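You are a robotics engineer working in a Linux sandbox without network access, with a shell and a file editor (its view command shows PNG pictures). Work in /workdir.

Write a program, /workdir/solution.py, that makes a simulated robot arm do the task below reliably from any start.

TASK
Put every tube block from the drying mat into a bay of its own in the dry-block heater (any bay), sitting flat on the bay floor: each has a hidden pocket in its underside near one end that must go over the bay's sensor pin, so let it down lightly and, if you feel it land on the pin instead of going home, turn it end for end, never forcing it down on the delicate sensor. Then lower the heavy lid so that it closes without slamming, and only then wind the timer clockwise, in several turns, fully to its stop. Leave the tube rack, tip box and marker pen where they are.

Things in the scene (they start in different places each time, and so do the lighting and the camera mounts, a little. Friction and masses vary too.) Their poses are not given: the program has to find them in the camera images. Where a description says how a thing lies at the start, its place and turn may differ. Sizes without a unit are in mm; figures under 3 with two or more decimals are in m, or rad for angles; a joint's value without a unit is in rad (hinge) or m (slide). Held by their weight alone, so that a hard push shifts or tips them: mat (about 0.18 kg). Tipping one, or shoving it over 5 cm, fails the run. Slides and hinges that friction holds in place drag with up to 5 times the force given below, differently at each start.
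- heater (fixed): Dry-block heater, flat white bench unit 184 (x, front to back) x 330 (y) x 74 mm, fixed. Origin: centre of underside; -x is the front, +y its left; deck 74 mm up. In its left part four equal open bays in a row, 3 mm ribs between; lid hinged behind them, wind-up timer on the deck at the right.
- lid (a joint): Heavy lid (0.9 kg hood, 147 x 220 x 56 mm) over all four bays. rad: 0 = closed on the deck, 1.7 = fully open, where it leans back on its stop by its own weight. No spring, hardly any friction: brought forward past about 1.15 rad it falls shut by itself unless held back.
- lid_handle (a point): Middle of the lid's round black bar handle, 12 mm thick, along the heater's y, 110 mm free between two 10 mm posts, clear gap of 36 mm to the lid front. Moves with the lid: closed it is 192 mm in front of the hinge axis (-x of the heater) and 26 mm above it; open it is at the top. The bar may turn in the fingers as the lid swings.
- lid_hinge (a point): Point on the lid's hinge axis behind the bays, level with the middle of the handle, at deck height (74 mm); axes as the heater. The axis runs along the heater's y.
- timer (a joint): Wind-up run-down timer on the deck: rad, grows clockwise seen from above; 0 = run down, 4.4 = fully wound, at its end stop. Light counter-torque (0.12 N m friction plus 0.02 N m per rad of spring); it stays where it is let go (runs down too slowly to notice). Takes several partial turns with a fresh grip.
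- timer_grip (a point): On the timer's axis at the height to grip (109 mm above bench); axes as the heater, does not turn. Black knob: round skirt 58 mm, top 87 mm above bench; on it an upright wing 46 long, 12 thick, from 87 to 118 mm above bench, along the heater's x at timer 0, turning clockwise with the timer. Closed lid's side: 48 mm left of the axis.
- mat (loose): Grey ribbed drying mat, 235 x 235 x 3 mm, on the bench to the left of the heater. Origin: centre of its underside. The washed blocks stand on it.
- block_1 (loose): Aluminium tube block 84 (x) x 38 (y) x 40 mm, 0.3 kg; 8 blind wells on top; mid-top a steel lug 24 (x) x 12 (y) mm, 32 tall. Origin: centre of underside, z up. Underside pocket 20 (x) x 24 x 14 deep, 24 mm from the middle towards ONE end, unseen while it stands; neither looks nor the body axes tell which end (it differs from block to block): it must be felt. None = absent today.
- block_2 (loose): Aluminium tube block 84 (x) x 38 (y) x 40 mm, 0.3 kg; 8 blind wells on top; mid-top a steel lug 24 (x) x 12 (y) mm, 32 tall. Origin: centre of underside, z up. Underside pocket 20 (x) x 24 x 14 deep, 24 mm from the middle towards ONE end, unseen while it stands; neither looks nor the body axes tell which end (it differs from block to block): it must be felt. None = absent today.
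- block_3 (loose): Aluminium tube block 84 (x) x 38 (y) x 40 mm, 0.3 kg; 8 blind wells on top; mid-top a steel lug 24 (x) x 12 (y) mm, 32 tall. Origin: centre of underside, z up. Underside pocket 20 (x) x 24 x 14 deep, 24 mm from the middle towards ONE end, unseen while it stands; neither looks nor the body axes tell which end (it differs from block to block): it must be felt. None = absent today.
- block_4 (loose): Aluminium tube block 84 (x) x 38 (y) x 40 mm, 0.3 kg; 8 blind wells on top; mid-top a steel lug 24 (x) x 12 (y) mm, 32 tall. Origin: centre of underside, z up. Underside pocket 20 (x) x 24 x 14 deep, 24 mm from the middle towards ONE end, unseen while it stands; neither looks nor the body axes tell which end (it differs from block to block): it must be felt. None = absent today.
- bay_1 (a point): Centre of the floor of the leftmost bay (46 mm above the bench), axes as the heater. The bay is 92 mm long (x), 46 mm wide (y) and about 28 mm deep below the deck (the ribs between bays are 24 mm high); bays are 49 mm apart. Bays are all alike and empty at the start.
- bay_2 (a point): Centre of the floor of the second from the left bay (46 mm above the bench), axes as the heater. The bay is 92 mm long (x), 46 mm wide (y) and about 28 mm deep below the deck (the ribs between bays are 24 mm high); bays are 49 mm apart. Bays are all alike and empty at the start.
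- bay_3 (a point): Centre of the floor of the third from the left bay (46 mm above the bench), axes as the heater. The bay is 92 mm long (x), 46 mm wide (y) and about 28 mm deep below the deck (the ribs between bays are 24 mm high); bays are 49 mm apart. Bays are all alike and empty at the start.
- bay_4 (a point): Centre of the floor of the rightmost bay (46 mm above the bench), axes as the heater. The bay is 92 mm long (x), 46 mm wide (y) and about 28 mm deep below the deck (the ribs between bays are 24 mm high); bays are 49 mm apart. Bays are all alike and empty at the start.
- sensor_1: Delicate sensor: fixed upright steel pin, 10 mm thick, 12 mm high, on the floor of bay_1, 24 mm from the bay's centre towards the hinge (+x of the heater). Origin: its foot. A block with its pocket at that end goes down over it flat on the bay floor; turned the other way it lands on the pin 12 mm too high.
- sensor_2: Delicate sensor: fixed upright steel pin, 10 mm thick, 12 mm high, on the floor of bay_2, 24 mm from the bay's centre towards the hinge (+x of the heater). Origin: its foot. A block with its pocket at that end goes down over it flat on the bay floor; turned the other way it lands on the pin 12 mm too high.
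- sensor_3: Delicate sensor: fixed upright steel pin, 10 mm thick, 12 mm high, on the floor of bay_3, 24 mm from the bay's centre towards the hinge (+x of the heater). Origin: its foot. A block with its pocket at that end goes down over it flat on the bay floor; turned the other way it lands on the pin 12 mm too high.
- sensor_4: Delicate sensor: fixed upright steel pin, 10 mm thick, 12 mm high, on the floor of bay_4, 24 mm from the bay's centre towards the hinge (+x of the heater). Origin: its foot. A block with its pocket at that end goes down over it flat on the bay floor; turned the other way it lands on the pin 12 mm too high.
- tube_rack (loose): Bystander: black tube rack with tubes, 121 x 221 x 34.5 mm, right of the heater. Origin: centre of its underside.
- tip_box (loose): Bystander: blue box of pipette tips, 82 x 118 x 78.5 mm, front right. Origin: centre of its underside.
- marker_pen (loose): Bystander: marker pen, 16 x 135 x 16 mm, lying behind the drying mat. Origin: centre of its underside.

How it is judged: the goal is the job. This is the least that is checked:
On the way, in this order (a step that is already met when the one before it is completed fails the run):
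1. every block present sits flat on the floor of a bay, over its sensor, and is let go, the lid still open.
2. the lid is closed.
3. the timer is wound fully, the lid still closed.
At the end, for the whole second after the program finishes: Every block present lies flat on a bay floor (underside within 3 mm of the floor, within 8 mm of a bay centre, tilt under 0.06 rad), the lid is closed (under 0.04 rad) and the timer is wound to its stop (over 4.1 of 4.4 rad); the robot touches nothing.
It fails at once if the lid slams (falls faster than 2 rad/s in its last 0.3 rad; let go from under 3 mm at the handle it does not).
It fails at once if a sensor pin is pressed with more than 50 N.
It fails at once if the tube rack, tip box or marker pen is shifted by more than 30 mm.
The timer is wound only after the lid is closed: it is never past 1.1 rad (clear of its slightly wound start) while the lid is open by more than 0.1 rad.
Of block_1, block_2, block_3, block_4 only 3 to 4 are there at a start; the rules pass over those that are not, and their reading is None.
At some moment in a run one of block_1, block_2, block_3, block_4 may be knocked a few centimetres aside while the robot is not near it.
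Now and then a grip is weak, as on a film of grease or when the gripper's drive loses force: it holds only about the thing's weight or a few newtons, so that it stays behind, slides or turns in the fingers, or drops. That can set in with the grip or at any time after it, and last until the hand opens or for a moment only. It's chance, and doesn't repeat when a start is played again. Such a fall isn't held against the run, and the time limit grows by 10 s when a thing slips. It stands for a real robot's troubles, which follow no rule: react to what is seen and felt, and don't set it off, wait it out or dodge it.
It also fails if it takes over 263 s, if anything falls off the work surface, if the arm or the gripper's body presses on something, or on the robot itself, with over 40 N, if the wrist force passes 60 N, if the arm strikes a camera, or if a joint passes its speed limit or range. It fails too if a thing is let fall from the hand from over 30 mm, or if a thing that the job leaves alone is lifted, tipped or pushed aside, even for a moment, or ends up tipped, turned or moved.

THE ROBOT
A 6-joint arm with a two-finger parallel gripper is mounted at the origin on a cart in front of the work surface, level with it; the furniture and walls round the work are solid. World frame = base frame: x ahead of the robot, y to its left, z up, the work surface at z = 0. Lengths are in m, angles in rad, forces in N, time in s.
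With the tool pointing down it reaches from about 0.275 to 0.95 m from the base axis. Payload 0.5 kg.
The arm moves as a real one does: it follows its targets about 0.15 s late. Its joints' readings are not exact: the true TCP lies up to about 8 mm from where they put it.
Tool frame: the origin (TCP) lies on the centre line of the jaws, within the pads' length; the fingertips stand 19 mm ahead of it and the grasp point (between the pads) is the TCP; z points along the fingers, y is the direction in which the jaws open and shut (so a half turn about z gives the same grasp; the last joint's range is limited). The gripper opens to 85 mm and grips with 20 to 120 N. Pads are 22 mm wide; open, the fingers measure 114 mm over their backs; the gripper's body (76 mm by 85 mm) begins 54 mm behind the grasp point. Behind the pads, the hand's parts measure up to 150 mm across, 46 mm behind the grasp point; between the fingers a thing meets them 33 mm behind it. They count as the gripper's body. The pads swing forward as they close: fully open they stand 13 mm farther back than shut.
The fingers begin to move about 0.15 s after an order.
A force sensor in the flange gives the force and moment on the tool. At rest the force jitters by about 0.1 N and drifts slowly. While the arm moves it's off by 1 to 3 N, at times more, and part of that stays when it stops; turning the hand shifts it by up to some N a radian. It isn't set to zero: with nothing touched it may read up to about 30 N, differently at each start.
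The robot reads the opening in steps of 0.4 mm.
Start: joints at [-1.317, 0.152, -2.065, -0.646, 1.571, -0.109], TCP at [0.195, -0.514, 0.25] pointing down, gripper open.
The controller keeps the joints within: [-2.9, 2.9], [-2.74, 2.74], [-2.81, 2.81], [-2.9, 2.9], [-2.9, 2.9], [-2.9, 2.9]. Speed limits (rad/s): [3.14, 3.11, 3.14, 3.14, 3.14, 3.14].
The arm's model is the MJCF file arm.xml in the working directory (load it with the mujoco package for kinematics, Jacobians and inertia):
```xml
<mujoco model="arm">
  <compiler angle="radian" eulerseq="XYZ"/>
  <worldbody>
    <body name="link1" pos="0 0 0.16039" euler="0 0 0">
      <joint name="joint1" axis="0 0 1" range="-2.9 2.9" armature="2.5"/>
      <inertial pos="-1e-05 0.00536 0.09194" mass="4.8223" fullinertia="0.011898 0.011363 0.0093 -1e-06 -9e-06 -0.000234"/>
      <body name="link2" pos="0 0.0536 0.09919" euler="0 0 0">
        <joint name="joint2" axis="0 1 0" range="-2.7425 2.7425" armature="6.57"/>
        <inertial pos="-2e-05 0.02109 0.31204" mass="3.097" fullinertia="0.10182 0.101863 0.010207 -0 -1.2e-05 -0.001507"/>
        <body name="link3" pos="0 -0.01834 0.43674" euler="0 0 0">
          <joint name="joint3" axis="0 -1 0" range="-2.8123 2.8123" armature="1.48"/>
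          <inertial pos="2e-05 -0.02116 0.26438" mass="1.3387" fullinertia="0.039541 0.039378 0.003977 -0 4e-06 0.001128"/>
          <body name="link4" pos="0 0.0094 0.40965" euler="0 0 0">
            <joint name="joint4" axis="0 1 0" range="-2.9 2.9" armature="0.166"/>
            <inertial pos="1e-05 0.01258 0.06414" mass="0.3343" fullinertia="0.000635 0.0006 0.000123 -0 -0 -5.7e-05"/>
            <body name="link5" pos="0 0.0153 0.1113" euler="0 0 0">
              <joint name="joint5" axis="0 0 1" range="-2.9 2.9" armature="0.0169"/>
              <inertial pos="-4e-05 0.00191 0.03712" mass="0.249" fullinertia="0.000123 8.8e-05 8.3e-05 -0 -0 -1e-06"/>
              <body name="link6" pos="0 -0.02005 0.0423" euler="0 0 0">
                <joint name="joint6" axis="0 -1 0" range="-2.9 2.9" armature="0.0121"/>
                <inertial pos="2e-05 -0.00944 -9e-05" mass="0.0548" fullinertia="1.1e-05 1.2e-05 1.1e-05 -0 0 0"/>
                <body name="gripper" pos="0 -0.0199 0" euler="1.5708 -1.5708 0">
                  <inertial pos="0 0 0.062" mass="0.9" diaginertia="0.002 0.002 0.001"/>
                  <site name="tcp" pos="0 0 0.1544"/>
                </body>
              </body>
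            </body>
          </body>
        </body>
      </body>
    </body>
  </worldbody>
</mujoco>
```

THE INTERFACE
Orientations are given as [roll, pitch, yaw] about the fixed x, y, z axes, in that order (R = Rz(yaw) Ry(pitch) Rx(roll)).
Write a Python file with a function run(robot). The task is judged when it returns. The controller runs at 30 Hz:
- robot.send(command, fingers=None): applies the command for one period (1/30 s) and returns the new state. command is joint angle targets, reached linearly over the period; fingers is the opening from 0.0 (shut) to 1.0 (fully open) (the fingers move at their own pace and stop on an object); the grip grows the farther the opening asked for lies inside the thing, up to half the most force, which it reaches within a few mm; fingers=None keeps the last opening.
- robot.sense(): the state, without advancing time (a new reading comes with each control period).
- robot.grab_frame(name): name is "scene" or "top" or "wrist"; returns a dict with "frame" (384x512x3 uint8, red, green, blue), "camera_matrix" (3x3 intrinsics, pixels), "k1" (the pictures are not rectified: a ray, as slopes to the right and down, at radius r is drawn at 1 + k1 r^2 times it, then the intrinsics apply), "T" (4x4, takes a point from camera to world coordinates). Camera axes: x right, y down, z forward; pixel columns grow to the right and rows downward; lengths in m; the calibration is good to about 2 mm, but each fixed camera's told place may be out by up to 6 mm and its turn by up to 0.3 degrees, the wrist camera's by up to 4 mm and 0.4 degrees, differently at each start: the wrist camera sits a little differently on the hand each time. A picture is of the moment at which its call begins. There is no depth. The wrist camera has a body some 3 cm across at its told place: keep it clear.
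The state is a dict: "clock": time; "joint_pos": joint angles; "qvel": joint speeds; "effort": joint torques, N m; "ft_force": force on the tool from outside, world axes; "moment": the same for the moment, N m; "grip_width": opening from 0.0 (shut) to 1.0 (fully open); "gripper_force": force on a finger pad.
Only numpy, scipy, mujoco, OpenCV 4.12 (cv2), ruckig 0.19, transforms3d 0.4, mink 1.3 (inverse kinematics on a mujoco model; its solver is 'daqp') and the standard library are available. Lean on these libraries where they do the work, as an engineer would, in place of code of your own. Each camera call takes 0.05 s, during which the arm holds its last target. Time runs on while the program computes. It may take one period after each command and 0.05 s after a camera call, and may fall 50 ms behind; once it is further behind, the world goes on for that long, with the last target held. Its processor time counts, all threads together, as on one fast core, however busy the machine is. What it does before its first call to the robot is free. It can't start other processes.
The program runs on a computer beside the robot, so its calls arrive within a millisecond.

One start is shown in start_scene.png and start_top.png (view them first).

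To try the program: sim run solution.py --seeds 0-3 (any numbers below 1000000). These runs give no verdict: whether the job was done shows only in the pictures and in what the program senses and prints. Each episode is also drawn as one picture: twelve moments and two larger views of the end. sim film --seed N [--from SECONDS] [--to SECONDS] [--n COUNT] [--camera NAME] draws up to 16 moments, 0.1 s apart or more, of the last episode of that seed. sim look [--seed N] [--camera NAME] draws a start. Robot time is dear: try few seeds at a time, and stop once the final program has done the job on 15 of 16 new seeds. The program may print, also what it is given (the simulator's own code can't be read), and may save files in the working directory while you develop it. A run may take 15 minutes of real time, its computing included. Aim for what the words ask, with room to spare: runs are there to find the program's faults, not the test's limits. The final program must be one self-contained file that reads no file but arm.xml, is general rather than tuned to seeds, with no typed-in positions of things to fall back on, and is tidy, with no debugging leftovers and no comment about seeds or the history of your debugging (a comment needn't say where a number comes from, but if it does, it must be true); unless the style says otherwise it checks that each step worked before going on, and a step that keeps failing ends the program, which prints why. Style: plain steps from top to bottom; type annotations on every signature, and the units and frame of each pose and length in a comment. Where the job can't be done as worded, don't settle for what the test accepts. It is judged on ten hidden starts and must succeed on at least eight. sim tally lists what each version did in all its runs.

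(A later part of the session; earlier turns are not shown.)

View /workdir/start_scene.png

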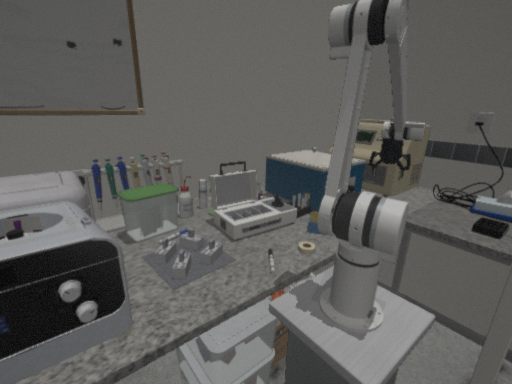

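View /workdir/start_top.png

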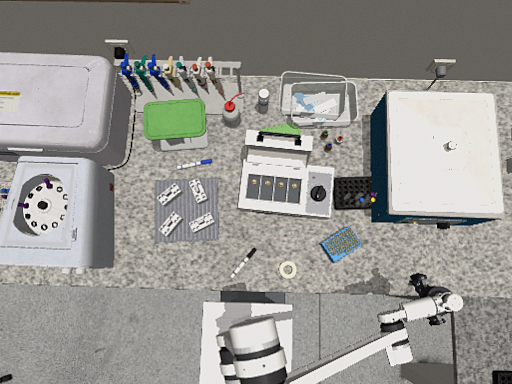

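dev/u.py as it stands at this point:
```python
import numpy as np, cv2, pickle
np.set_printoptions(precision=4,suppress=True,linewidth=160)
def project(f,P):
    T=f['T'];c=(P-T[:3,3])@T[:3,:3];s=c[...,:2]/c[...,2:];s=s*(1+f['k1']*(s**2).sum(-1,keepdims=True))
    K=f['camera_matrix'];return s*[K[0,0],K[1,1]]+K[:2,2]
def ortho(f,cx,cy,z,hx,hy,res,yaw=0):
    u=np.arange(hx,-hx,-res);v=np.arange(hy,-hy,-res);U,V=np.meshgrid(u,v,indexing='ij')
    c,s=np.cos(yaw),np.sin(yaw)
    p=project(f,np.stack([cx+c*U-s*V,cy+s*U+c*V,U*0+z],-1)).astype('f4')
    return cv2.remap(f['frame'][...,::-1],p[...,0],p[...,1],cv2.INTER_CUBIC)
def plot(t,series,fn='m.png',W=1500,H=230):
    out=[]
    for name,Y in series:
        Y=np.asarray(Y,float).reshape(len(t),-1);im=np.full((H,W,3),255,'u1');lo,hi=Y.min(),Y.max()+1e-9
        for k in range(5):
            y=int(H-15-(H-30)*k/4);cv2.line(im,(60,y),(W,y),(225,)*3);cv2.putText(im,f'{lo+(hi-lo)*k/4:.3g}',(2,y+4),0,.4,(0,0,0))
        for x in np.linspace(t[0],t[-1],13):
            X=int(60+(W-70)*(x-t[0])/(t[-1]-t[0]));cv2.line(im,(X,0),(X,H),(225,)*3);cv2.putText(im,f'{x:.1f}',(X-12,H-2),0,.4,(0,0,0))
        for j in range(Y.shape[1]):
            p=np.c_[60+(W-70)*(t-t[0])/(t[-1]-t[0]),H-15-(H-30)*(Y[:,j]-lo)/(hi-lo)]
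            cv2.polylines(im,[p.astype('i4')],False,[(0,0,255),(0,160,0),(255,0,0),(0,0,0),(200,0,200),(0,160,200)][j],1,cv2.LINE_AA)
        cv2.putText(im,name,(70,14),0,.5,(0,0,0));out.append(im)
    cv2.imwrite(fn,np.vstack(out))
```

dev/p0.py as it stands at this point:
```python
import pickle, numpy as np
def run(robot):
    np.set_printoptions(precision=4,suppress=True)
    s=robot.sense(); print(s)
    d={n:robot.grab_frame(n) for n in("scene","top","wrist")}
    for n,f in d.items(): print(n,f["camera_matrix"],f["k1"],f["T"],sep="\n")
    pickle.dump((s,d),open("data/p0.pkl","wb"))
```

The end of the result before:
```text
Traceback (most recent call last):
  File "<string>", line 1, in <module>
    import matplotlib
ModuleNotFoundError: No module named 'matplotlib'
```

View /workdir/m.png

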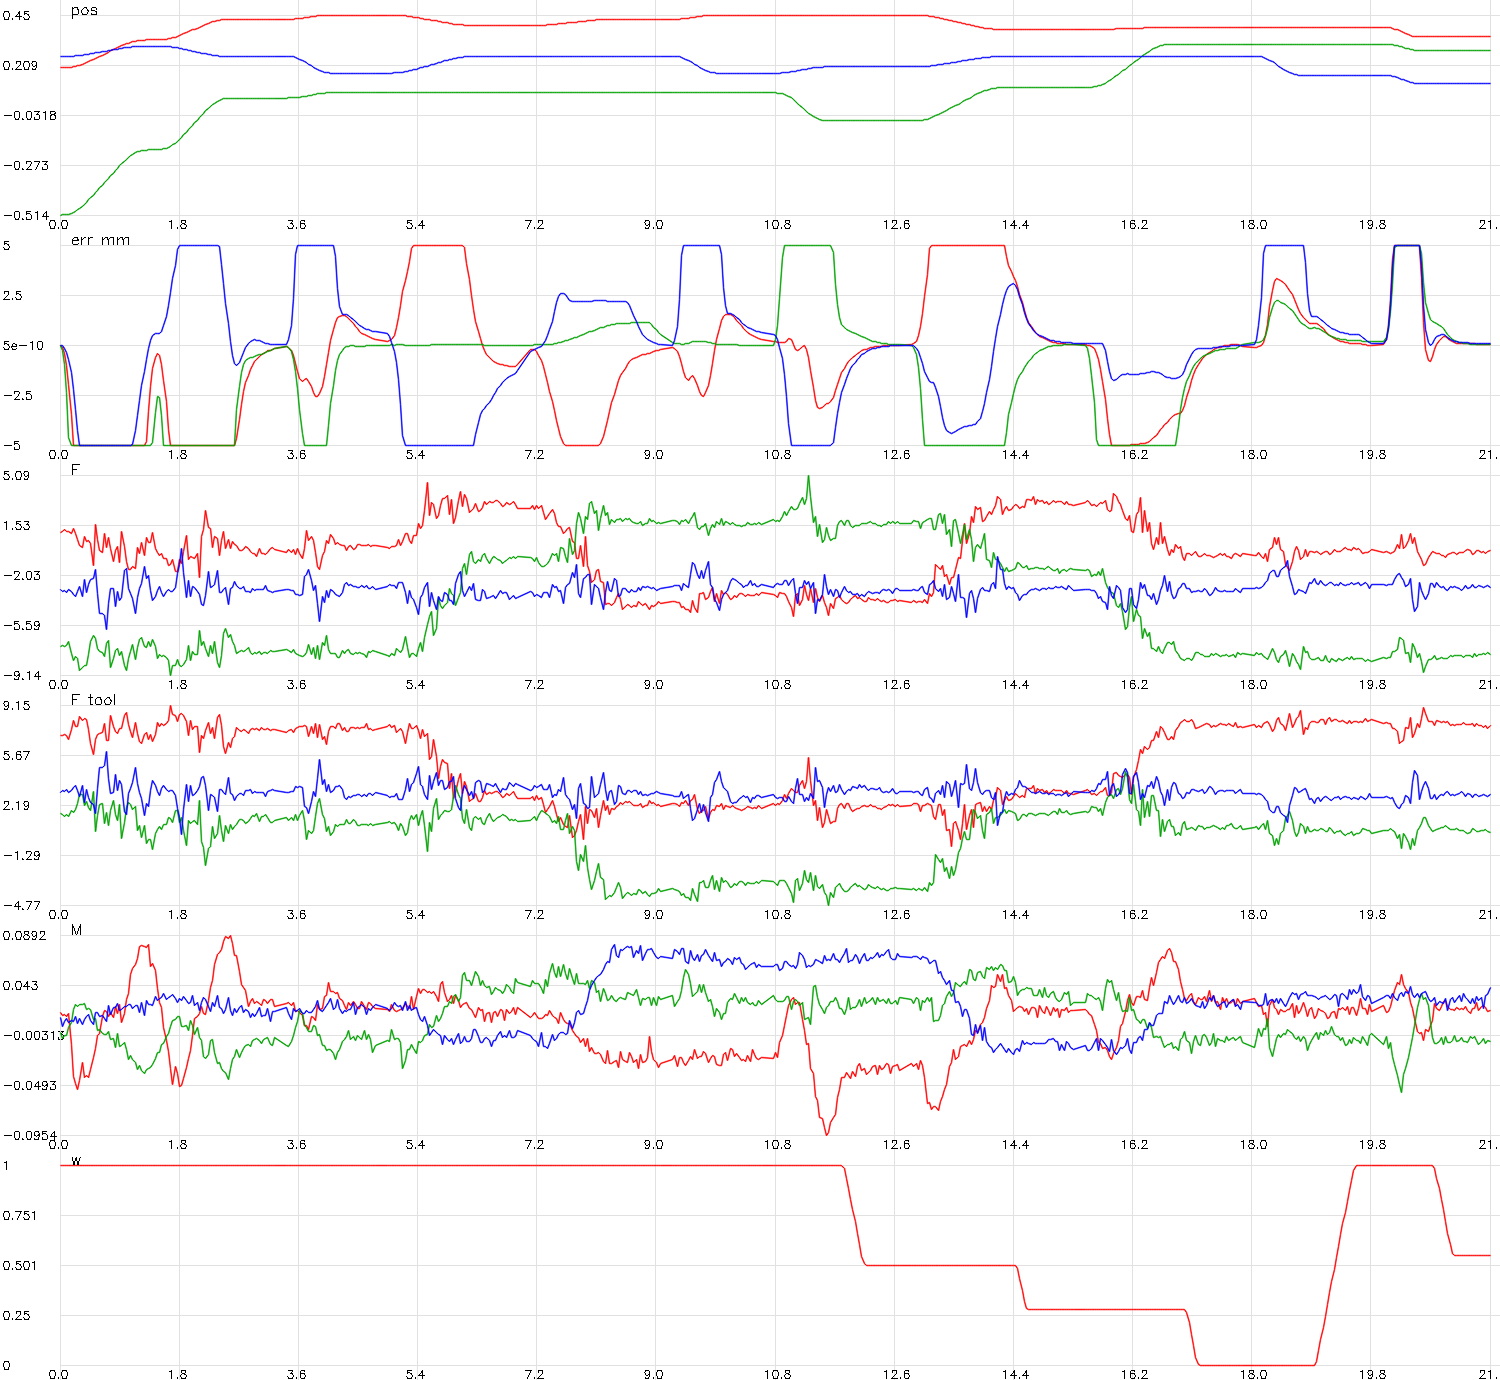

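```bash
cd /workdir; cat > dev/t1.py <<'E'
import sys;sys.path.insert(0,'dev')
from u import *
from scipy.optimize import least_squares
from scipy.spatial.transform import Rotation as Ro
S,L=pickle.load(open('data/p1.pkl','rb'))
def rings(h): 
    c,s=np.cos(h[3]),np.sin(h[3]);return np.array([[h[0]+c*.024-s*y,h[1]+s*.024+c*y,h[2]] for y in (.0735,.0245,-.0245,-.0735)])
def find(f,p):
    im=ortho(f,p[0],p[1],p[2],.022,.022,.00025).astype(float)
    m=((im[...,2]-im[...,0])/(im.sum(-1)+10)>.14).astype('u1')
    if m.sum()<800:return None
    (u,v),r=cv2.minEnclosingCircle(cv2.findNonZero(m));print(r*.25,m.sum())
    return project(f,np.array([p[0]+.022-v*.00025,p[1]+.022-u*.00025,p[2]]))
h0=np.array([.478,.075,.046,.11]);obs=[]
for i in range(6):
    f=S[i][3]['wrist']
    for k,p in enumerate(rings(h0)):
        if (i,k) in((0,0),(1,0)):continue
        px=find(f,p)
        if px is not None: obs.append((i,k,px))
def cam(f,x):
    D=np.eye(4);D[:3,:3]=Ro.from_rotvec(x[7:10]).as_matrix();D[:3,3]=x[4:7];return dict(f,T=f['T']@D)
def res(x):
    return np.r_[np.concatenate([project(cam(S[i][3]['wrist'],x),rings(x)[k])-px for i,k,px in obs]),x[4:7]/.01,x[7:10]/.02]
r=least_squares(res,np.r_[h0,np.zeros(6)]);x=r.x;print(x,r.fun)
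I=[ortho(cam(S[i][3]['wrist'],x),x[0]+.05*np.sin(x[3]),x[1]-.05*np.cos(x[3]),.074,.12,.2,.0005,x[3]) for i in (0,3,5,2)]
for im in I:
    for k in range(0,800,40):cv2.line(im,(k,0),(k,8),(0,0,255));cv2.line(im,(0,k),(8,k),(0,0,255))
    cv2.drawMarker(im,(300,240),(0,0,255))
cv2.imwrite('m.png',np.vstack([np.hstack(I[:2]),np.hstack(I[2:])]))
E
python dev/t1.py
```

View /workdir/m.png

```text
8.742581367492676 2011
8.622298240661621 2118
8.538058280944824 2136
8.698357582092285 1971
8.543227195739746 2120
8.507314682006836 2189
8.503602981567383 2176
8.495559692382812 2270
8.538476943969727 2142
8.528441429138184 1937
8.50495433807373 1879
8.5206298828125 1875
8.48318099975586 1829
8.523462295532227 1871
8.585257530212402 1873
8.605975151062012 1888
8.572183609008789 1845
8.611793518066406 1849
8.568936347961426 1919
8.560445785522461 1897
[ 0.4868  0.0726  0.0513  0.1123  0.0003 -0.0021 -0.0003 -0.001   0.0051 -0.0033] [-0.1046 -0.6034 -0.0605 -0.3441 -0.1794 -0.2649 -0.1988  0.3327 -0.2455  0.7674 -0.3174  0.7415  0.6606 -0.0218  0.6027 -0.0068  0.5703  0.0305  0.5653
  0.1502 -0.4635  0.6598 -0.3236  0.5308 -0.3096  0.3752 -0.2465  0.3673  0.1718 -0.1497  0.3802 -0.2345  0.2796 -0.3068  0.3475 -0.3161 -0.6308 -0.7704
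 -0.5063 -0.9276  0.0259 -0.2053 -0.0255 -0.0511  0.2547 -0.1646]
```

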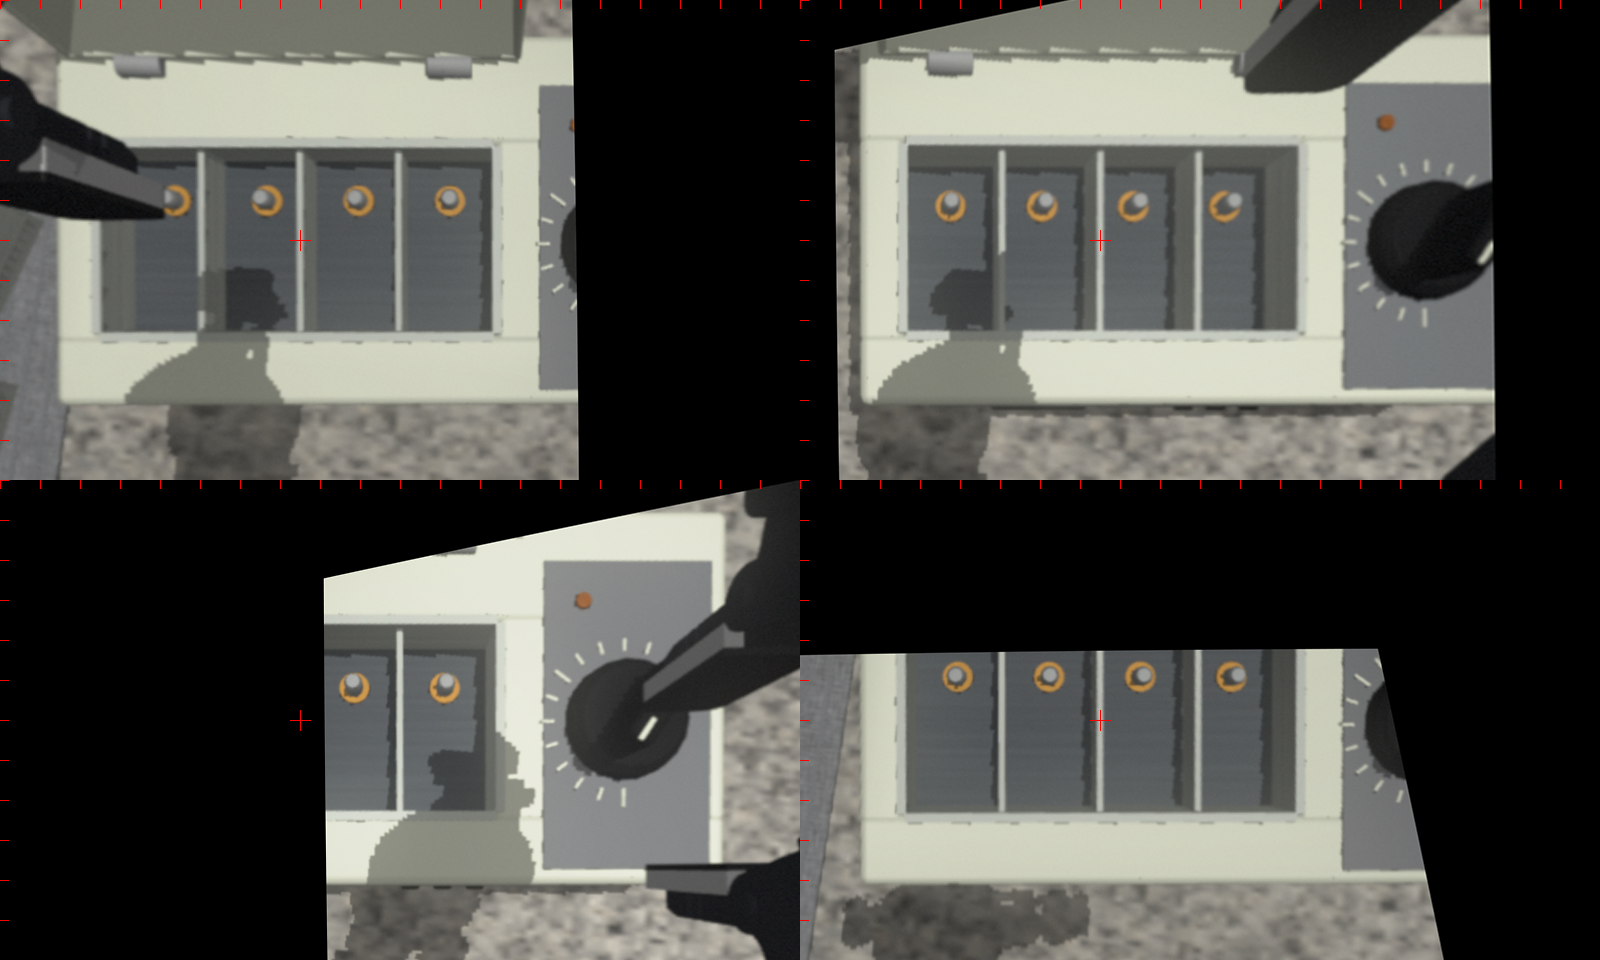

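```bash
cd /workdir; python - <<'E'
s=open('dev/t1.py').read()
s=s.replace(";print(r*.25,m.sum())","")
s=s[:s.index("def cam(")]+'''
def cam(i,x):
    f=S[i][3]['wrist'];H=S[i][1].copy();M=np.linalg.inv(H)@f['T']
    D=np.eye(4);D[:3,:3]=Ro.from_rotvec(x[7:10]).as_matrix();D[:3,3]=x[4:7]
    H[:3,:3]=Ro.from_rotvec([x[10],x[11],0]).as_matrix()@H[:3,:3]
    return dict(f,T=H@M@D)
def res(x):
    return np.r_[np.concatenate([project(cam(i,x),rings(x)[k])-px for i,k,px in obs]),x[4:7]/.01,x[7:12]/.02]
r=least_squares(res,np.r_[h0,np.zeros(8)]);x=r.x;print(x,r.fun)
I=[ortho(cam(i,x),x[0]+.05*np.sin(x[3]),x[1]-.05*np.cos(x[3]),x[2]+.0275,.12,.2,.0005,x[3]) for i in (0,3,5,1)]
for im in I:
    for k in range(0,800,40):cv2.line(im,(k,0),(k,8),(0,0,255));cv2.line(im,(0,k),(8,k),(0,0,255))
    for a,b in [(0,0),(46,96.5),(-46,96.5),(46,-96.5),(-46,-96.5),(0,-158),(84,0),(84,110),(84,-110)]:cv2.drawMarker(im,(int(300-2*b),240-2*a),(0,0,255))
    cv2.circle(im,(616,240),80,(0,0,255))
cv2.imwrite('m.png',np.vstack([np.hstack(I[:2]),np.hstack(I[2:])]))
'''
open('dev/t1.py','w').write(s)
E
python dev/t1.py
```

View /workdir/m.png

```text
[ 0.4864  0.0712  0.0514  0.1139  0.0006 -0.0016 -0.0004  0.0003  0.0038 -0.0039 -0.009   0.0019] [-0.1208  0.0012 -0.0564  0.1134 -0.1451  0.2087  0.0024 -0.119  -0.0302  0.0567 -0.0747  0.0596  0.2529  0.0357  0.284   0.0063  0.1976 -0.0025 -0.0043
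  0.0702 -0.0736  0.3401 -0.0179  0.2839 -0.0666  0.069  -0.0494 -0.0984 -0.0105  0.4333  0.1176  0.3382 -0.0316  0.0562  0.0098 -0.3013 -0.0842 -0.7609
 -0.1127 -0.703   0.0602 -0.1616 -0.0426  0.0146  0.1924 -0.1931 -0.4484  0.0959]
```

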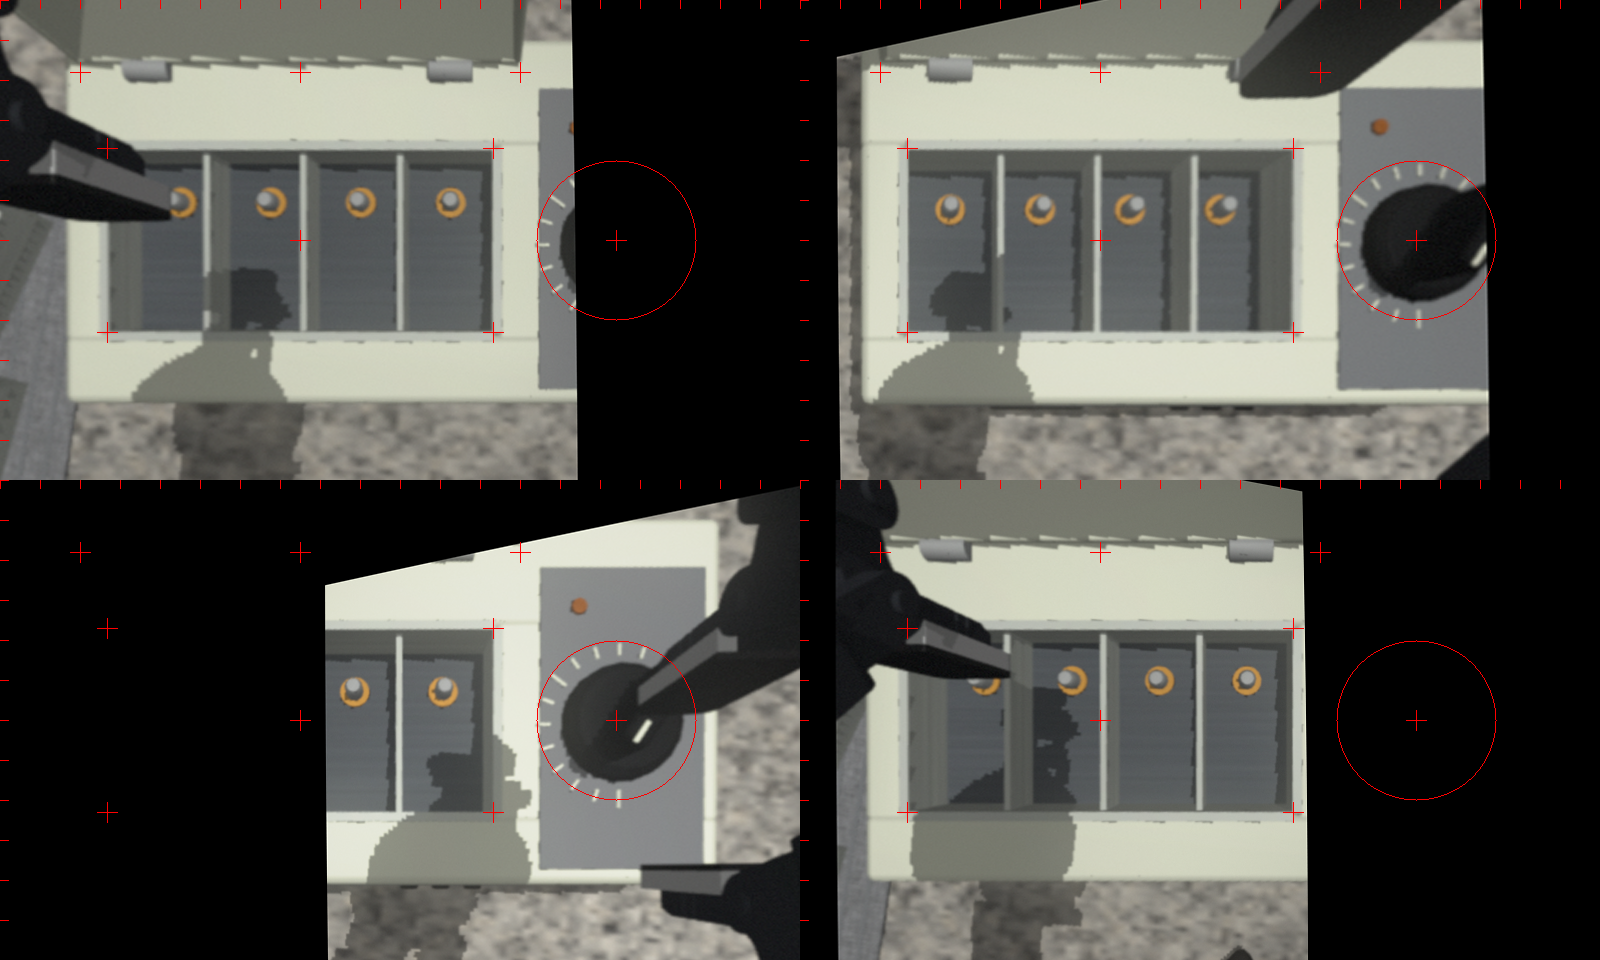

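```bash
cd /workdir; cat > dev/p0.py <<'E'
import pickle, time
def run(robot):
    d={n:robot.grab_frame(n) for n in("top","scene")}
    fn=f"data/first_{int(d['top']['frame'].sum())}.pkl"; print(fn)
    pickle.dump(d,open(fn,"wb"))
E
sim run dev/p0.py --seeds 0-11 | grep -E "^seed|first"
cat > dev/vis.py <<'E'
"""Load tube blocks into a dry-block heater, lower its lid and wind its timer.

Units: m, rad, s, N and N m throughout; places in a picture are in pixels.
Frames:
  world   the arm's base: x ahead, y left, z up, the bench at z = 0.
  tool    origin at the TCP, z along the fingers, y the way the jaws move.
  heater  origin on the bay floor in the middle of the row of bays; x towards
          the hinge, y to the left, z up.
  block   origin in the middle of the underside; x along it, z towards the lug.
A Pose is a 4x4 matrix, in the world frame unless its comment says otherwise.
A Target is the tool's pose as [x, y, z, yaw, lean_x, lean_y] in the world
frame: pointing down at that yaw, then leant by that rotation vector.
"""

from collections.abc import Callable
from dataclasses import dataclass, replace
from typing import Any

import cv2
import mink
import mujoco
import numpy as np
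import ruckig
from scipy.optimize import least_squares
from scipy.spatial.transform import Rotation

Array = np.ndarray
Pose = np.ndarray
Target = np.ndarray

# The heater (m, heater frame).
FLOOR_HEIGHT = 0.046  # bay floor above the bench
DECK_Z = 0.028
BAY_Y = (-0.0735, -0.0245, 0.0245, 0.0735)  # right to left, the order of filling
PIN_X = 0.024
PIN_HEIGHT = 0.012
RING_RADIUS = 0.0085  # orange ring round the foot of each pin
HINGE = np.array([0.084, 0.0, DECK_Z])
HANDLE_FROM_HINGE = np.array([-0.192, 0.0, 0.026])  # with the lid closed
WING_TOP = np.array([0.0, -0.158, 0.072])  # on the timer's axis
BAR_THICKNESS = 0.012  # of the lid's handle and of the timer's wing
LID_OPEN = 1.7  # rad
TIMER_STOP = 4.4  # rad

# A block (m, block frame).
BLOCK_SIZE = np.array([0.084, 0.038, 0.040])
LUG_SIZE = np.array([0.024, 0.012, 0.032])
WELLS = [(x, y) for x in (-0.034, -0.0195, 0.0195, 0.034) for y in (-0.0105, 0.0105)]
WELL_RADIUS = 0.0056
GRIP_Z = 0.064  # where the TCP goes on the lug
MAT_THICKNESS = 0.003


class StepFailed(Exception):
    """A step could not be done; the message says why."""


# ---------------------------------------------------------------- geometry


def make_pose(place: Any = (0, 0, 0), turn: Any = (0, 0, 0)) -> Pose:
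    """Pose from a place (m) and a rotation vector (rad), both in its parent frame."""
    pose = np.eye(4)
    pose[:3, :3] = cv2.Rodrigues(np.array(turn, float))[0]
    pose[:3, 3] = place
    return pose


def transform(pose: Pose, points: Any) -> Array:
    """Points (m) in the pose's own frame, expressed in its parent frame."""
    return np.asarray(points) @ pose[:3, :3].T + pose[:3, 3]


def yaw_of(pose: Pose) -> float:
    """Heading of the pose's x axis (rad) in its parent frame."""
    return float(np.arctan2(pose[1, 0], pose[0, 0]))


def tilt_of(pose: Pose) -> float:
    """Angle (rad) between the pose's z axis and its parent's."""
    return float(np.arccos(np.clip(pose[2, 2], -1, 1)))


def behind_box(points: Array, eye: Array, box: Pose, size: Any) -> Array:
    """Which points a box of that size (m) hides from the eye (m, all world frame)."""
    to_box = np.linalg.inv(box)
    start = transform(to_box, eye)
    rays = transform(to_box, points) - start + 1e-12
    half = np.asarray(size) / 2
    hits = np.stack([(-half - start) / rays, (half - start) / rays])
    enter, leave = hits.min(0).max(1), hits.max(0).min(1)
    return (enter < leave) & (enter < 1) & (leave > 0)


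# ------------------------------------------------------------------ vision


@dataclass
class Picture:
    rgb: Array
    intrinsics: Array  # pixels
    k1: float
    camera: Pose
    tool: Pose  # where the hand was
    opening: float  # m between the pads

    def grey(self) -> Array:
        return self.rgb.astype(np.float32).mean(2)

    def orange(self) -> Array:
        """1 where the picture is orange, in light or shadow, else 0."""
        rgb = self.rgb.astype(np.float32)
        return np.clip((rgb[..., 0] - rgb[..., 2]) / (rgb.sum(2) + 10) / 0.28, 0, 1)

    def project(self, points: Array) -> Array:
        """Pixels at which points (m, world frame) are drawn."""
        local = (points - self.camera[:3, 3]) @ self.camera[:3, :3]
        slopes = local[..., :2] / local[..., 2:]
        slopes = slopes * (1 + self.k1 * (slopes**2).sum(-1, keepdims=True))
        return slopes * np.diag(self.intrinsics)[:2] + self.intrinsics[:2, 2]

    def shows(self, points: Array) -> Array:
        """Which points (m, world frame) are in the picture and not behind the hand."""
        pixels, eye = self.project(points), self.camera[:3, 3]
        seen = np.all((pixels > 3) & (pixels < np.array(self.rgb.shape[1::-1]) - 4), 1)
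        pad_y = self.opening / 2 + 0.004
        for centre, size in (  # m, tool frame
            ((0, pad_y, 0), (0.026, 0.012, 0.044)),
            ((0, -pad_y, 0), (0.026, 0.012, 0.044)),
            ((0, 0, -0.045), (0.036, 0.150, 0.040)),
        ):
            seen &= ~behind_box(points, eye, self.tool @ make_pose(centre), size)
        return seen


def sample(image: Array, pixels: Array) -> Array:
    """The image's values at a 2-D array of pixels."""
    return cv2.remap(image, pixels.astype(np.float32), None, cv2.INTER_LINEAR,
                     borderMode=cv2.BORDER_REPLICATE)


def grid(half_x: float, half_y: float, cell: float) -> Array:
    """x and y (m) of a grid round the origin; x grows down the rows."""
    rows, columns = round(half_x / cell), round(half_y / cell)
    return np.mgrid[-rows:rows + 1, -columns:columns + 1] * cell


def plan_view(picture: Picture, image: Array, plane: Pose, reach: float, cell: float) -> Array:
    """The image redrawn on the plane's x-y grid, to +-reach (m) in cells of that size (m)."""
    x, y = grid(reach, reach, cell)
    return sample(image, picture.project(transform(plane, np.dstack([x, y, 0 * x]))))


def search(plan: Array, plane: Pose, cell: float, yaws: Array,
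           rate: Callable[[Array], Array], least: float) -> list[tuple[float, Pose]]:
    """Scores and poses of the separate matches in a plan view, best first.

    The plan (cell in m) is turned to each yaw (rad, about the plane's z), and
    rate slides a pattern over it.
    """
    middle = (len(plan) - 1) / 2
    peaks = []
    for yaw in yaws:
        turn = cv2.getRotationMatrix2D((middle, middle), -np.degrees(yaw), 1)
        scores = rate(cv2.warpAffine(plan, turn, plan.shape, borderMode=cv2.BORDER_REPLICATE))
        tops = (scores > least) & (scores == cv2.dilate(scores, np.ones((9, 9))))
        for index in np.argwhere(tops):
            x, y = (index - (np.array(scores.shape) - 1) / 2) * cell
            pose = plane @ make_pose(turn=(0, 0, yaw)) @ make_pose((x, y, 0))
            peaks.append((float(scores[tuple(index)]), pose))
    return best_apart(peaks)


def best_apart(rated: list[tuple[float, Pose]]) -> list[tuple[float, Pose]]:
    """Rated poses, best first, without those within 0.03 m of a better one."""
    kept: list[tuple[float, Pose]] = []
    for index in np.argsort([-score for score, _ in rated]):
        place = rated[index][1][:3, 3]
        if all(np.linalg.norm(place - other[:3, 3]) > 0.03 for _, other in kept):
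            kept.append(rated[index])
    return kept


def correlation_with(pattern: Array) -> Callable[[Array], Array]:
    """A rating for search: normalised correlation with the pattern."""
    def rate(plan: Array) -> Array:
        return cv2.matchTemplate(plan, pattern.astype(np.float32), cv2.TM_CCOEFF_NORMED)
    return rate


def find_heater(top: Picture) -> Pose:
    """The heater's pose to a centimetre or two, from the look of its deck."""
    cell = 0.003  # m
    shift = np.array([0.0, -0.047, DECK_Z])  # m, heater frame: middle of the pattern
    x, y = grid(0.087, 0.174, cell) + shift[:2, None, None]
    pattern = np.full(x.shape, 0.55)
    pattern[(x > -0.080) & (y < 0.118) & (y > -0.210)] = 1.0  # deck
    pattern[(abs(x) < 0.046) & (abs(y) < 0.0965)] = 0.4  # bays
    pattern[(abs(x) < 0.075) & (abs(y + 0.161) < 0.042)] = 0.55  # timer's panel
    pattern[np.hypot(x, y - WING_TOP[1]) < 0.029] = 0.1  # knob
    plane = make_pose((0.5, 0, FLOOR_HEIGHT + DECK_Z))  # spans the bench within reach
    plan = plan_view(top, top.grey(), plane, 0.51, cell)
    found = search(plan, plane, cell, np.arange(-0.6, 0.61, 0.03), correlation_with(pattern), 0.55)
    if not found:
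        raise StepFailed("the top camera does not show the heater")
    return found[0][1] @ make_pose(-shift)


def find_mat(top: Picture, heater: Pose) -> Array:
    """Middle (m, world frame) of the group of blocks on the mat, left of the heater."""
    cell = 0.002  # m
    x, y = grid(0.048, 0.024, cell)
    pattern = 1.0 * ((abs(x) < BLOCK_SIZE[0] / 2) & (abs(y) < BLOCK_SIZE[1] / 2))
    for well_x, well_y in WELLS:
        pattern[np.hypot(x - well_x, y - well_y) < WELL_RADIUS] = 0.3
    pattern[(abs(x) < LUG_SIZE[0] / 2) & (abs(y) < LUG_SIZE[1] / 2)] = 0.5
    plane = heater @ make_pose((-0.05, 0.32, MAT_THICKNESS + BLOCK_SIZE[2] - FLOOR_HEIGHT))
    plan = plan_view(top, top.grey(), plane, 0.28, cell)
    rate = correlation_with(cv2.GaussianBlur(pattern, (0, 0), 0.8))
    found = search(plan, plane, cell, np.arange(0, np.pi, 0.09), rate, 0.4)
    DEBUG.append([(round(s, 2), p[:2, 3].round(3)) for s, p in found[:6]])
    if len(found) < 3:
        raise StepFailed("the top camera does not show the blocks on the mat")
    places = np.array([pose[:3, 3] for _, pose in found[:3]])
    return (places.min(0) + places.max(0)) / 2


def ring_places(heater: Pose) -> Array:
    """The feet of the four pins (m, world frame)."""
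    return transform(heater, [(PIN_X, y, 0) for y in BAY_Y])


def find_ring_row(picture: Picture, rough: Pose) -> Pose:
    """The heater's pose to a few millimetres, from its row of orange rings."""
    cell = 0.001  # m
    x, y = grid(0.015, 0.09, cell)
    pattern = sum(np.hypot(x, y - bay_y) < RING_RADIUS for bay_y in BAY_Y)
    plane = rough @ make_pose((PIN_X, 0, 0))
    plan = plan_view(picture, picture.orange(), plane, 0.125, cell)
    found = search(plan, plane, cell, np.arange(-0.09, 0.1, 0.015), correlation_with(pattern), 0.5)
    if not found:
        raise StepFailed("the wrist camera does not show the heater's four pins")
    return found[0][1] @ make_pose((-PIN_X, 0, 0))


def find_ring(picture: Picture, near: Array) -> Array | None:
    """Pixel of the centre of the ring near that place (m, world frame), if it shows whole."""
    reach, cell = 0.02, 0.00025  # m
    mask = plan_view(picture, picture.orange(), make_pose(near), reach, cell) > 0.5
    if mask.sum() * cell**2 < 0.35 * np.pi * RING_RADIUS**2:
        return None
    (column, row), radius = cv2.minEnclosingCircle(cv2.findNonZero(mask.astype(np.uint8)))
    if abs(radius * cell - RING_RADIUS) > 0.001:
        return None
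    return picture.project(near + (row * cell - reach, column * cell - reach, 0))


def top_face_edges() -> tuple[Array, Array]:
    """Points (m, block frame) on the top face's outline and wells, and their ways off the face."""
    half_x, half_y, top = BLOCK_SIZE * (0.5, 0.5, 1)
    edges = []
    for side in (-1, 1):
        edges += [(x, side * half_y, top, 0, side, 0) for x in np.linspace(-0.04, 0.04, 33)]
        edges += [(side * half_x, y, top, side, 0, 0) for y in np.linspace(-0.017, 0.017, 17)]
    for angle in np.arange(16) * np.pi / 8:
        c, s = np.cos(angle), np.sin(angle)
        edges += [(x + WELL_RADIUS * c, y + WELL_RADIUS * s, top, -c, -s, 0) for x, y in WELLS]
    return np.array(edges)[:, :3], np.array(edges)[:, 3:]


EDGE_POINTS, EDGE_NORMALS = top_face_edges()


def match_edges(picture: Picture, grey: Array, block: Pose,
                reach: float) -> tuple[Array, Array, Array, Array]:
    """Look for a bright-to-dark step within reach (pixels) of each visible edge point.

    Returns the points (m, block frame), the pixels found, the directions
    searched and the distances found (pixels; inf where there is no step).
    """
    points = transform(block, EDGE_POINTS)
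    lug = block @ make_pose((0, 0, BLOCK_SIZE[2] + LUG_SIZE[2] / 2))
    seen = picture.shows(points) & ~behind_box(points, picture.camera[:3, 3], lug, LUG_SIZE + 0.001)
    pixels = picture.project(points)
    along = np.cross(EDGE_NORMALS, (0, 0, 1e-4))
    tangents = picture.project(transform(block, EDGE_POINTS + along)) - pixels
    normals = tangents[:, ::-1] * (1, -1) / np.linalg.norm(tangents, axis=1, keepdims=True)
    steps = np.arange(-reach, reach + 0.1, 0.2)
    lines = pixels[:, None] + steps[:, None] * normals[:, None]
    inside, outside = sample(grey, lines - normals[:, None]), sample(grey, lines + normals[:, None])
    drop = inside - outside
    peak = np.zeros_like(drop, bool)
    peak[:, 1:-1] = (drop[:, 1:-1] >= drop[:, :-2]) & (drop[:, 1:-1] > drop[:, 2:])
    merit = drop * (peak & (drop > 0.04 * inside + 1)) * np.exp(-((steps / reach) ** 2))
    best = steps[merit.argmax(1)]
    found = pixels + best[:, None] * normals
    distances = np.where(merit.max(1) > 0, abs(best), np.inf)
    return EDGE_POINTS[seen], found[seen], normals[seen], distances[seen]


def fit_block(pictures: list[Picture], block: Pose) -> tuple[float, Pose]:
    """Pull a guessed block pose onto the edges; returns the share that agree, and the pose."""
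    greys = [cv2.GaussianBlur(picture.grey(), (0, 0), 0.6) for picture in pictures]
    to_top = make_pose((0, 0, BLOCK_SIZE[2]))
    from_top = np.linalg.inv(to_top)

    def moved(change: Array) -> Pose:
        """change: about the top face, in units of 0.01 m and 0.1 rad."""
        return block @ to_top @ make_pose(change[:3] * 0.01, change[3:] * 0.1) @ from_top

    def misses(change: Array) -> Array:
        pose, parts = moved(change), [change * reach]
        for picture, (points, found, normals, distances) in zip(pictures, matches):
            miss = ((picture.project(transform(pose, points)) - found) * normals).sum(1)
            parts.append(miss[np.isfinite(distances)])
        return np.concatenate(parts)

    for reach in (8, 6, 4, 3, 2, 2):  # pixels
        matches = [match_edges(p, grey, block, reach) for p, grey in zip(pictures, greys)]
        fit = least_squares(misses, np.zeros(6), loss="soft_l1", f_scale=reach / 6, max_nfev=8)
        block = moved(fit.x)
    distances = np.concatenate([match_edges(p, g, block, 2)[3] for p, g in zip(pictures, greys)])
    return float((distances < 0.9).sum() / max(len(distances), len(EDGE_POINTS) / 3)), block


def find_blocks(picture: Picture, plane: Pose, reach: float) -> list[tuple[float, Pose]]:
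    """Rated poses of blocks whose tops lie near the plane, within reach (m) of its origin."""
    cell = 0.0012  # m
    pattern = np.zeros((*grid(0.045, 0.022, cell).shape[1:], 2), np.float32)
    cells = np.round(EDGE_POINTS[:, :2] / cell).astype(int) + np.array(pattern.shape[:2]) // 2
    np.add.at(pattern, tuple(cells.T), -EDGE_NORMALS[:, :2] / len(cells))

    def rate(plan: Array) -> Array:
        """How well the directions of the plan's edges agree, whatever their contrast."""
        down, across = cv2.Sobel(plan, -1, 0, 1), cv2.Sobel(plan, -1, 1, 0)
        strength = cv2.magnitude(down, across) + 0.15
        return cv2.matchTemplate(cv2.merge([down / strength, across / strength]), pattern, cv2.TM_CCORR)

    plan = plan_view(picture, np.log(picture.grey() + 10), plane, reach + 0.045, cell)
    found = search(cv2.GaussianBlur(plan, (0, 0), 0.7), plane, cell, np.arange(0, np.pi, 0.075), rate, 0.27)
    fits = [fit_block([picture], top @ make_pose((0, 0, -BLOCK_SIZE[2]))) for _, top in found[:6]]
    DEBUG.append([(round(a[0], 2), round(b[0], 2)) for a, b in zip(found, fits)])
    return best_apart([fit for fit in fits if fit[0] > 0.5])

DEBUG=[]
E
cat > dev/t2.py <<'E'
import sys,glob,time;sys.path.insert(0,'dev')
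import u,pickle
from vis import *
cv2.setNumThreads(1)
def P(f,tool=np.eye(4),w=0):return Picture(f['frame'],f['camera_matrix'],f['k1'],f['T'],tool,w)
for fn in sorted(glob.glob('data/first*')):
    p=P(pickle.load(open(fn,'rb'))['top']);t=time.time();h=find_heater(p);m=find_mat(p,h)
    print(h[:2,3],round(yaw_of(h),2),m[:2],round(time.time()-t,2),' '.join(f'{s}{q}' for s,q in DEBUG[-1]))
S,L=pickle.load(open('data/p1.pkl','rb'))
for i in (7,8,9,6):
    p=P(S[i][3]['wrist'],S[i][1],S[i][2]['grip_width']*.085);t=time.time()
    r=find_blocks(p,make_pose((.39,.34,.047)),.15);print(time.time()-t,DEBUG[-1])
    for s,b in r:print('  ',round(s,2),b[:3,3],round(yaw_of(b),3),b[:2,2])
E
python dev/t2.py
```

```text
seed 0: ran (1.4 s)
    data/first_90833659.pkl
seed 1: ran (1.4 s)
    data/first_87180329.pkl
seed 2: ran (1.4 s)
    data/first_89037010.pkl
seed 3: ran (1.4 s)
    data/first_88713583.pkl
seed 4: ran (1.4 s)
    data/first_89225616.pkl
seed 5: ran (1.4 s)
    data/first_85549516.pkl
seed 6: ran (1.4 s)
    data/first_78875054.pkl
seed 7: ran (1.4 s)
    data/first_77698516.pkl
seed 8: ran (1.4 s)
    data/first_88398442.pkl
seed 9: ran (1.4 s)
    data/first_89239738.pkl
seed 10: ran (1.4 s)
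    data/first_92787295.pkl
seed 11: ran (1.4 s)
    data/first_88202510.pkl
[ 0.581  -0.1025] -0.03 [0.4917 0.1829] 0.38 0.81[0.427 0.232] 0.77[0.556 0.132] 0.77[0.54  0.233] 0.77[0.442 0.121] 0.72[0.729 0.211] 0.61[ 0.53  -0.013]
[ 0.4827 -0.0755] -0.03 [0.4169 0.2469] 0.34 0.69[0.357 0.312] 0.69[0.461 0.182] 0.65[0.477 0.291] 0.61[0.426 0.014] 0.57[0.68  0.024] 0.53[0.556 0.005]
[0.4956 0.0532] -0.03 [0.3924 0.3199] 0.36 0.76[0.441 0.266] 0.74[0.326 0.289] 0.73[0.459 0.374] 0.7[0.348 0.4  ] 0.62[0.443 0.143] 0.58[0.698 0.165]
[0.4785 0.078 ] 0.12 [0.3948 0.3462] 0.31 0.77[0.341 0.286] 0.76[0.448 0.284] 0.72[0.344 0.408] 0.69[0.461 0.395] 0.59[0.413 0.159] 0.55[0.544 0.166]
[ 0.5206 -0.0721] -0.09 [0.5488 0.1938] 0.31 0.71[0.38  0.193] 0.7[0.487 0.179] 0.67[0.718 0.209] 0.66[0.389 0.299] 0.62[0.504 0.285] 0.59[0.471 0.021]
[ 0.5299 -0.0473] 0.06 [0.4619 0.2154] 0.31 0.74[0.411 0.272] 0.72[0.405 0.165] 0.71[0.519 0.159] 0.69[0.533 0.265] 0.63[0.725 0.208] 0.61[0.464 0.036]
[ 0.5128 -0.0276] 0.03 [0.4318 0.2991] 0.24 0.74[0.383 0.358] 0.74[0.489 0.352] 0.72[0.375 0.24 ] 0.71[0.48  0.237] 0.62[0.451 0.059] 0.6[0.726 0.205]
[ 0.4744 -0.0168] -0.09 [0.4005 0.301 ] 0.19 0.71[0.337 0.263] 0.65[0.464 0.355] 0.65[0.458 0.247] 0.64[0.354 0.373] 0.61[0.423 0.076] 0.53[0.554 0.059]
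[ 0.5265 -0.0064] -0.09 [0.5534 0.2845] 0.19 0.77[0.493 0.237] 0.74[0.72 0.21] 0.71[0.386 0.359] 0.7[0.501 0.347] 0.59[0.477 0.087] 0.57[0.737 0.089]
[0.4965 0.0078] 0.06 [0.4121 0.338 ] 0.26 0.66[0.349 0.397] 0.66[0.36  0.279] 0.65[0.475 0.291] 0.65[0.465 0.405] 0.63[0.689 0.131] 0.61[0.434 0.092]
[ 0.5436 -0.017 ] -0.09 [0.4714 0.3136] 0.2 0.78[0.414 0.363] 0.77[0.513 0.367] 0.75[0.529 0.261] 0.74[0.412 0.264] 0.72[0.732 0.21 ] 0.63[0.496 0.076]
[0.5113 0.0374] -0.06 [0.417  0.3616] 0.2 0.83[0.363 0.303] 0.8[0.471 0.306] 0.79[0.465 0.42 ] 0.77[0.357 0.412] 0.72[0.727 0.213] 0.62[0.459 0.129]
0.8406074047088623 [(0.81, 0.96), (0.76, 0.91), (0.75, 0.91), (0.4, 0.51), (0.33, 0.29), (0.33, 0.28)]
   0.96 [0.4671 0.3918 0.0107] 1.598 [-0.0064  0.0063]
   0.91 [0.4533 0.2842 0.0083] 2.801 [-0.008  -0.0283]
   0.91 [0.3462 0.2847 0.0062] 2.973 [ 0.0222 -0.0372]
   0.51 [0.2967 0.3993 0.0049] 0.137 [-0.0082 -0.0222]
1.0409395694732666 [(0.81, 0.9), (0.76, 0.9), (0.67, 0.0), (0.44, 0.53), (0.39, 0.38), (0.38, 0.38)]
   0.9 [0.3466 0.2846 0.0062] 2.972 [ 0.0125 -0.0545]
   0.9 [0.4533 0.2836 0.0081] 2.805 [-0.002 -0.034]
   0.53 [0.4684 0.3913 0.0081] 1.585 [-0.0194  0.02  ]
0.7874424457550049 [(0.82, 0.92), (0.75, 0.84), (0.44, 0.59), (0.44, 0.0), (0.39, 0.0), (0.33, 0.0)]
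   0.92 [0.454  0.2824 0.0075] 2.797 [-0.0132 -0.0091]
   0.84 [0.3467 0.2824 0.0065] 2.974 [ 0.0118 -0.0127]
   0.59 [0.4026 0.3003 0.0079] 2.801 [ 0.0123 -0.0108]
0.6064388751983643 [(0.83, 0.96), (0.8, 1.0), (0.42, 0.43), (0.4, 0.76), (0.35, 0.17), (0.33, 0.0)]
   1.0 [0.346  0.2832 0.0086] 2.97 [-0.009  -0.0195]
   0.96 [0.4522 0.283  0.0095] 2.8 [-0.0112 -0.0119]
   0.76 [0.5025 0.265  0.01  ] 2.798 [-0.0087 -0.0147]
```

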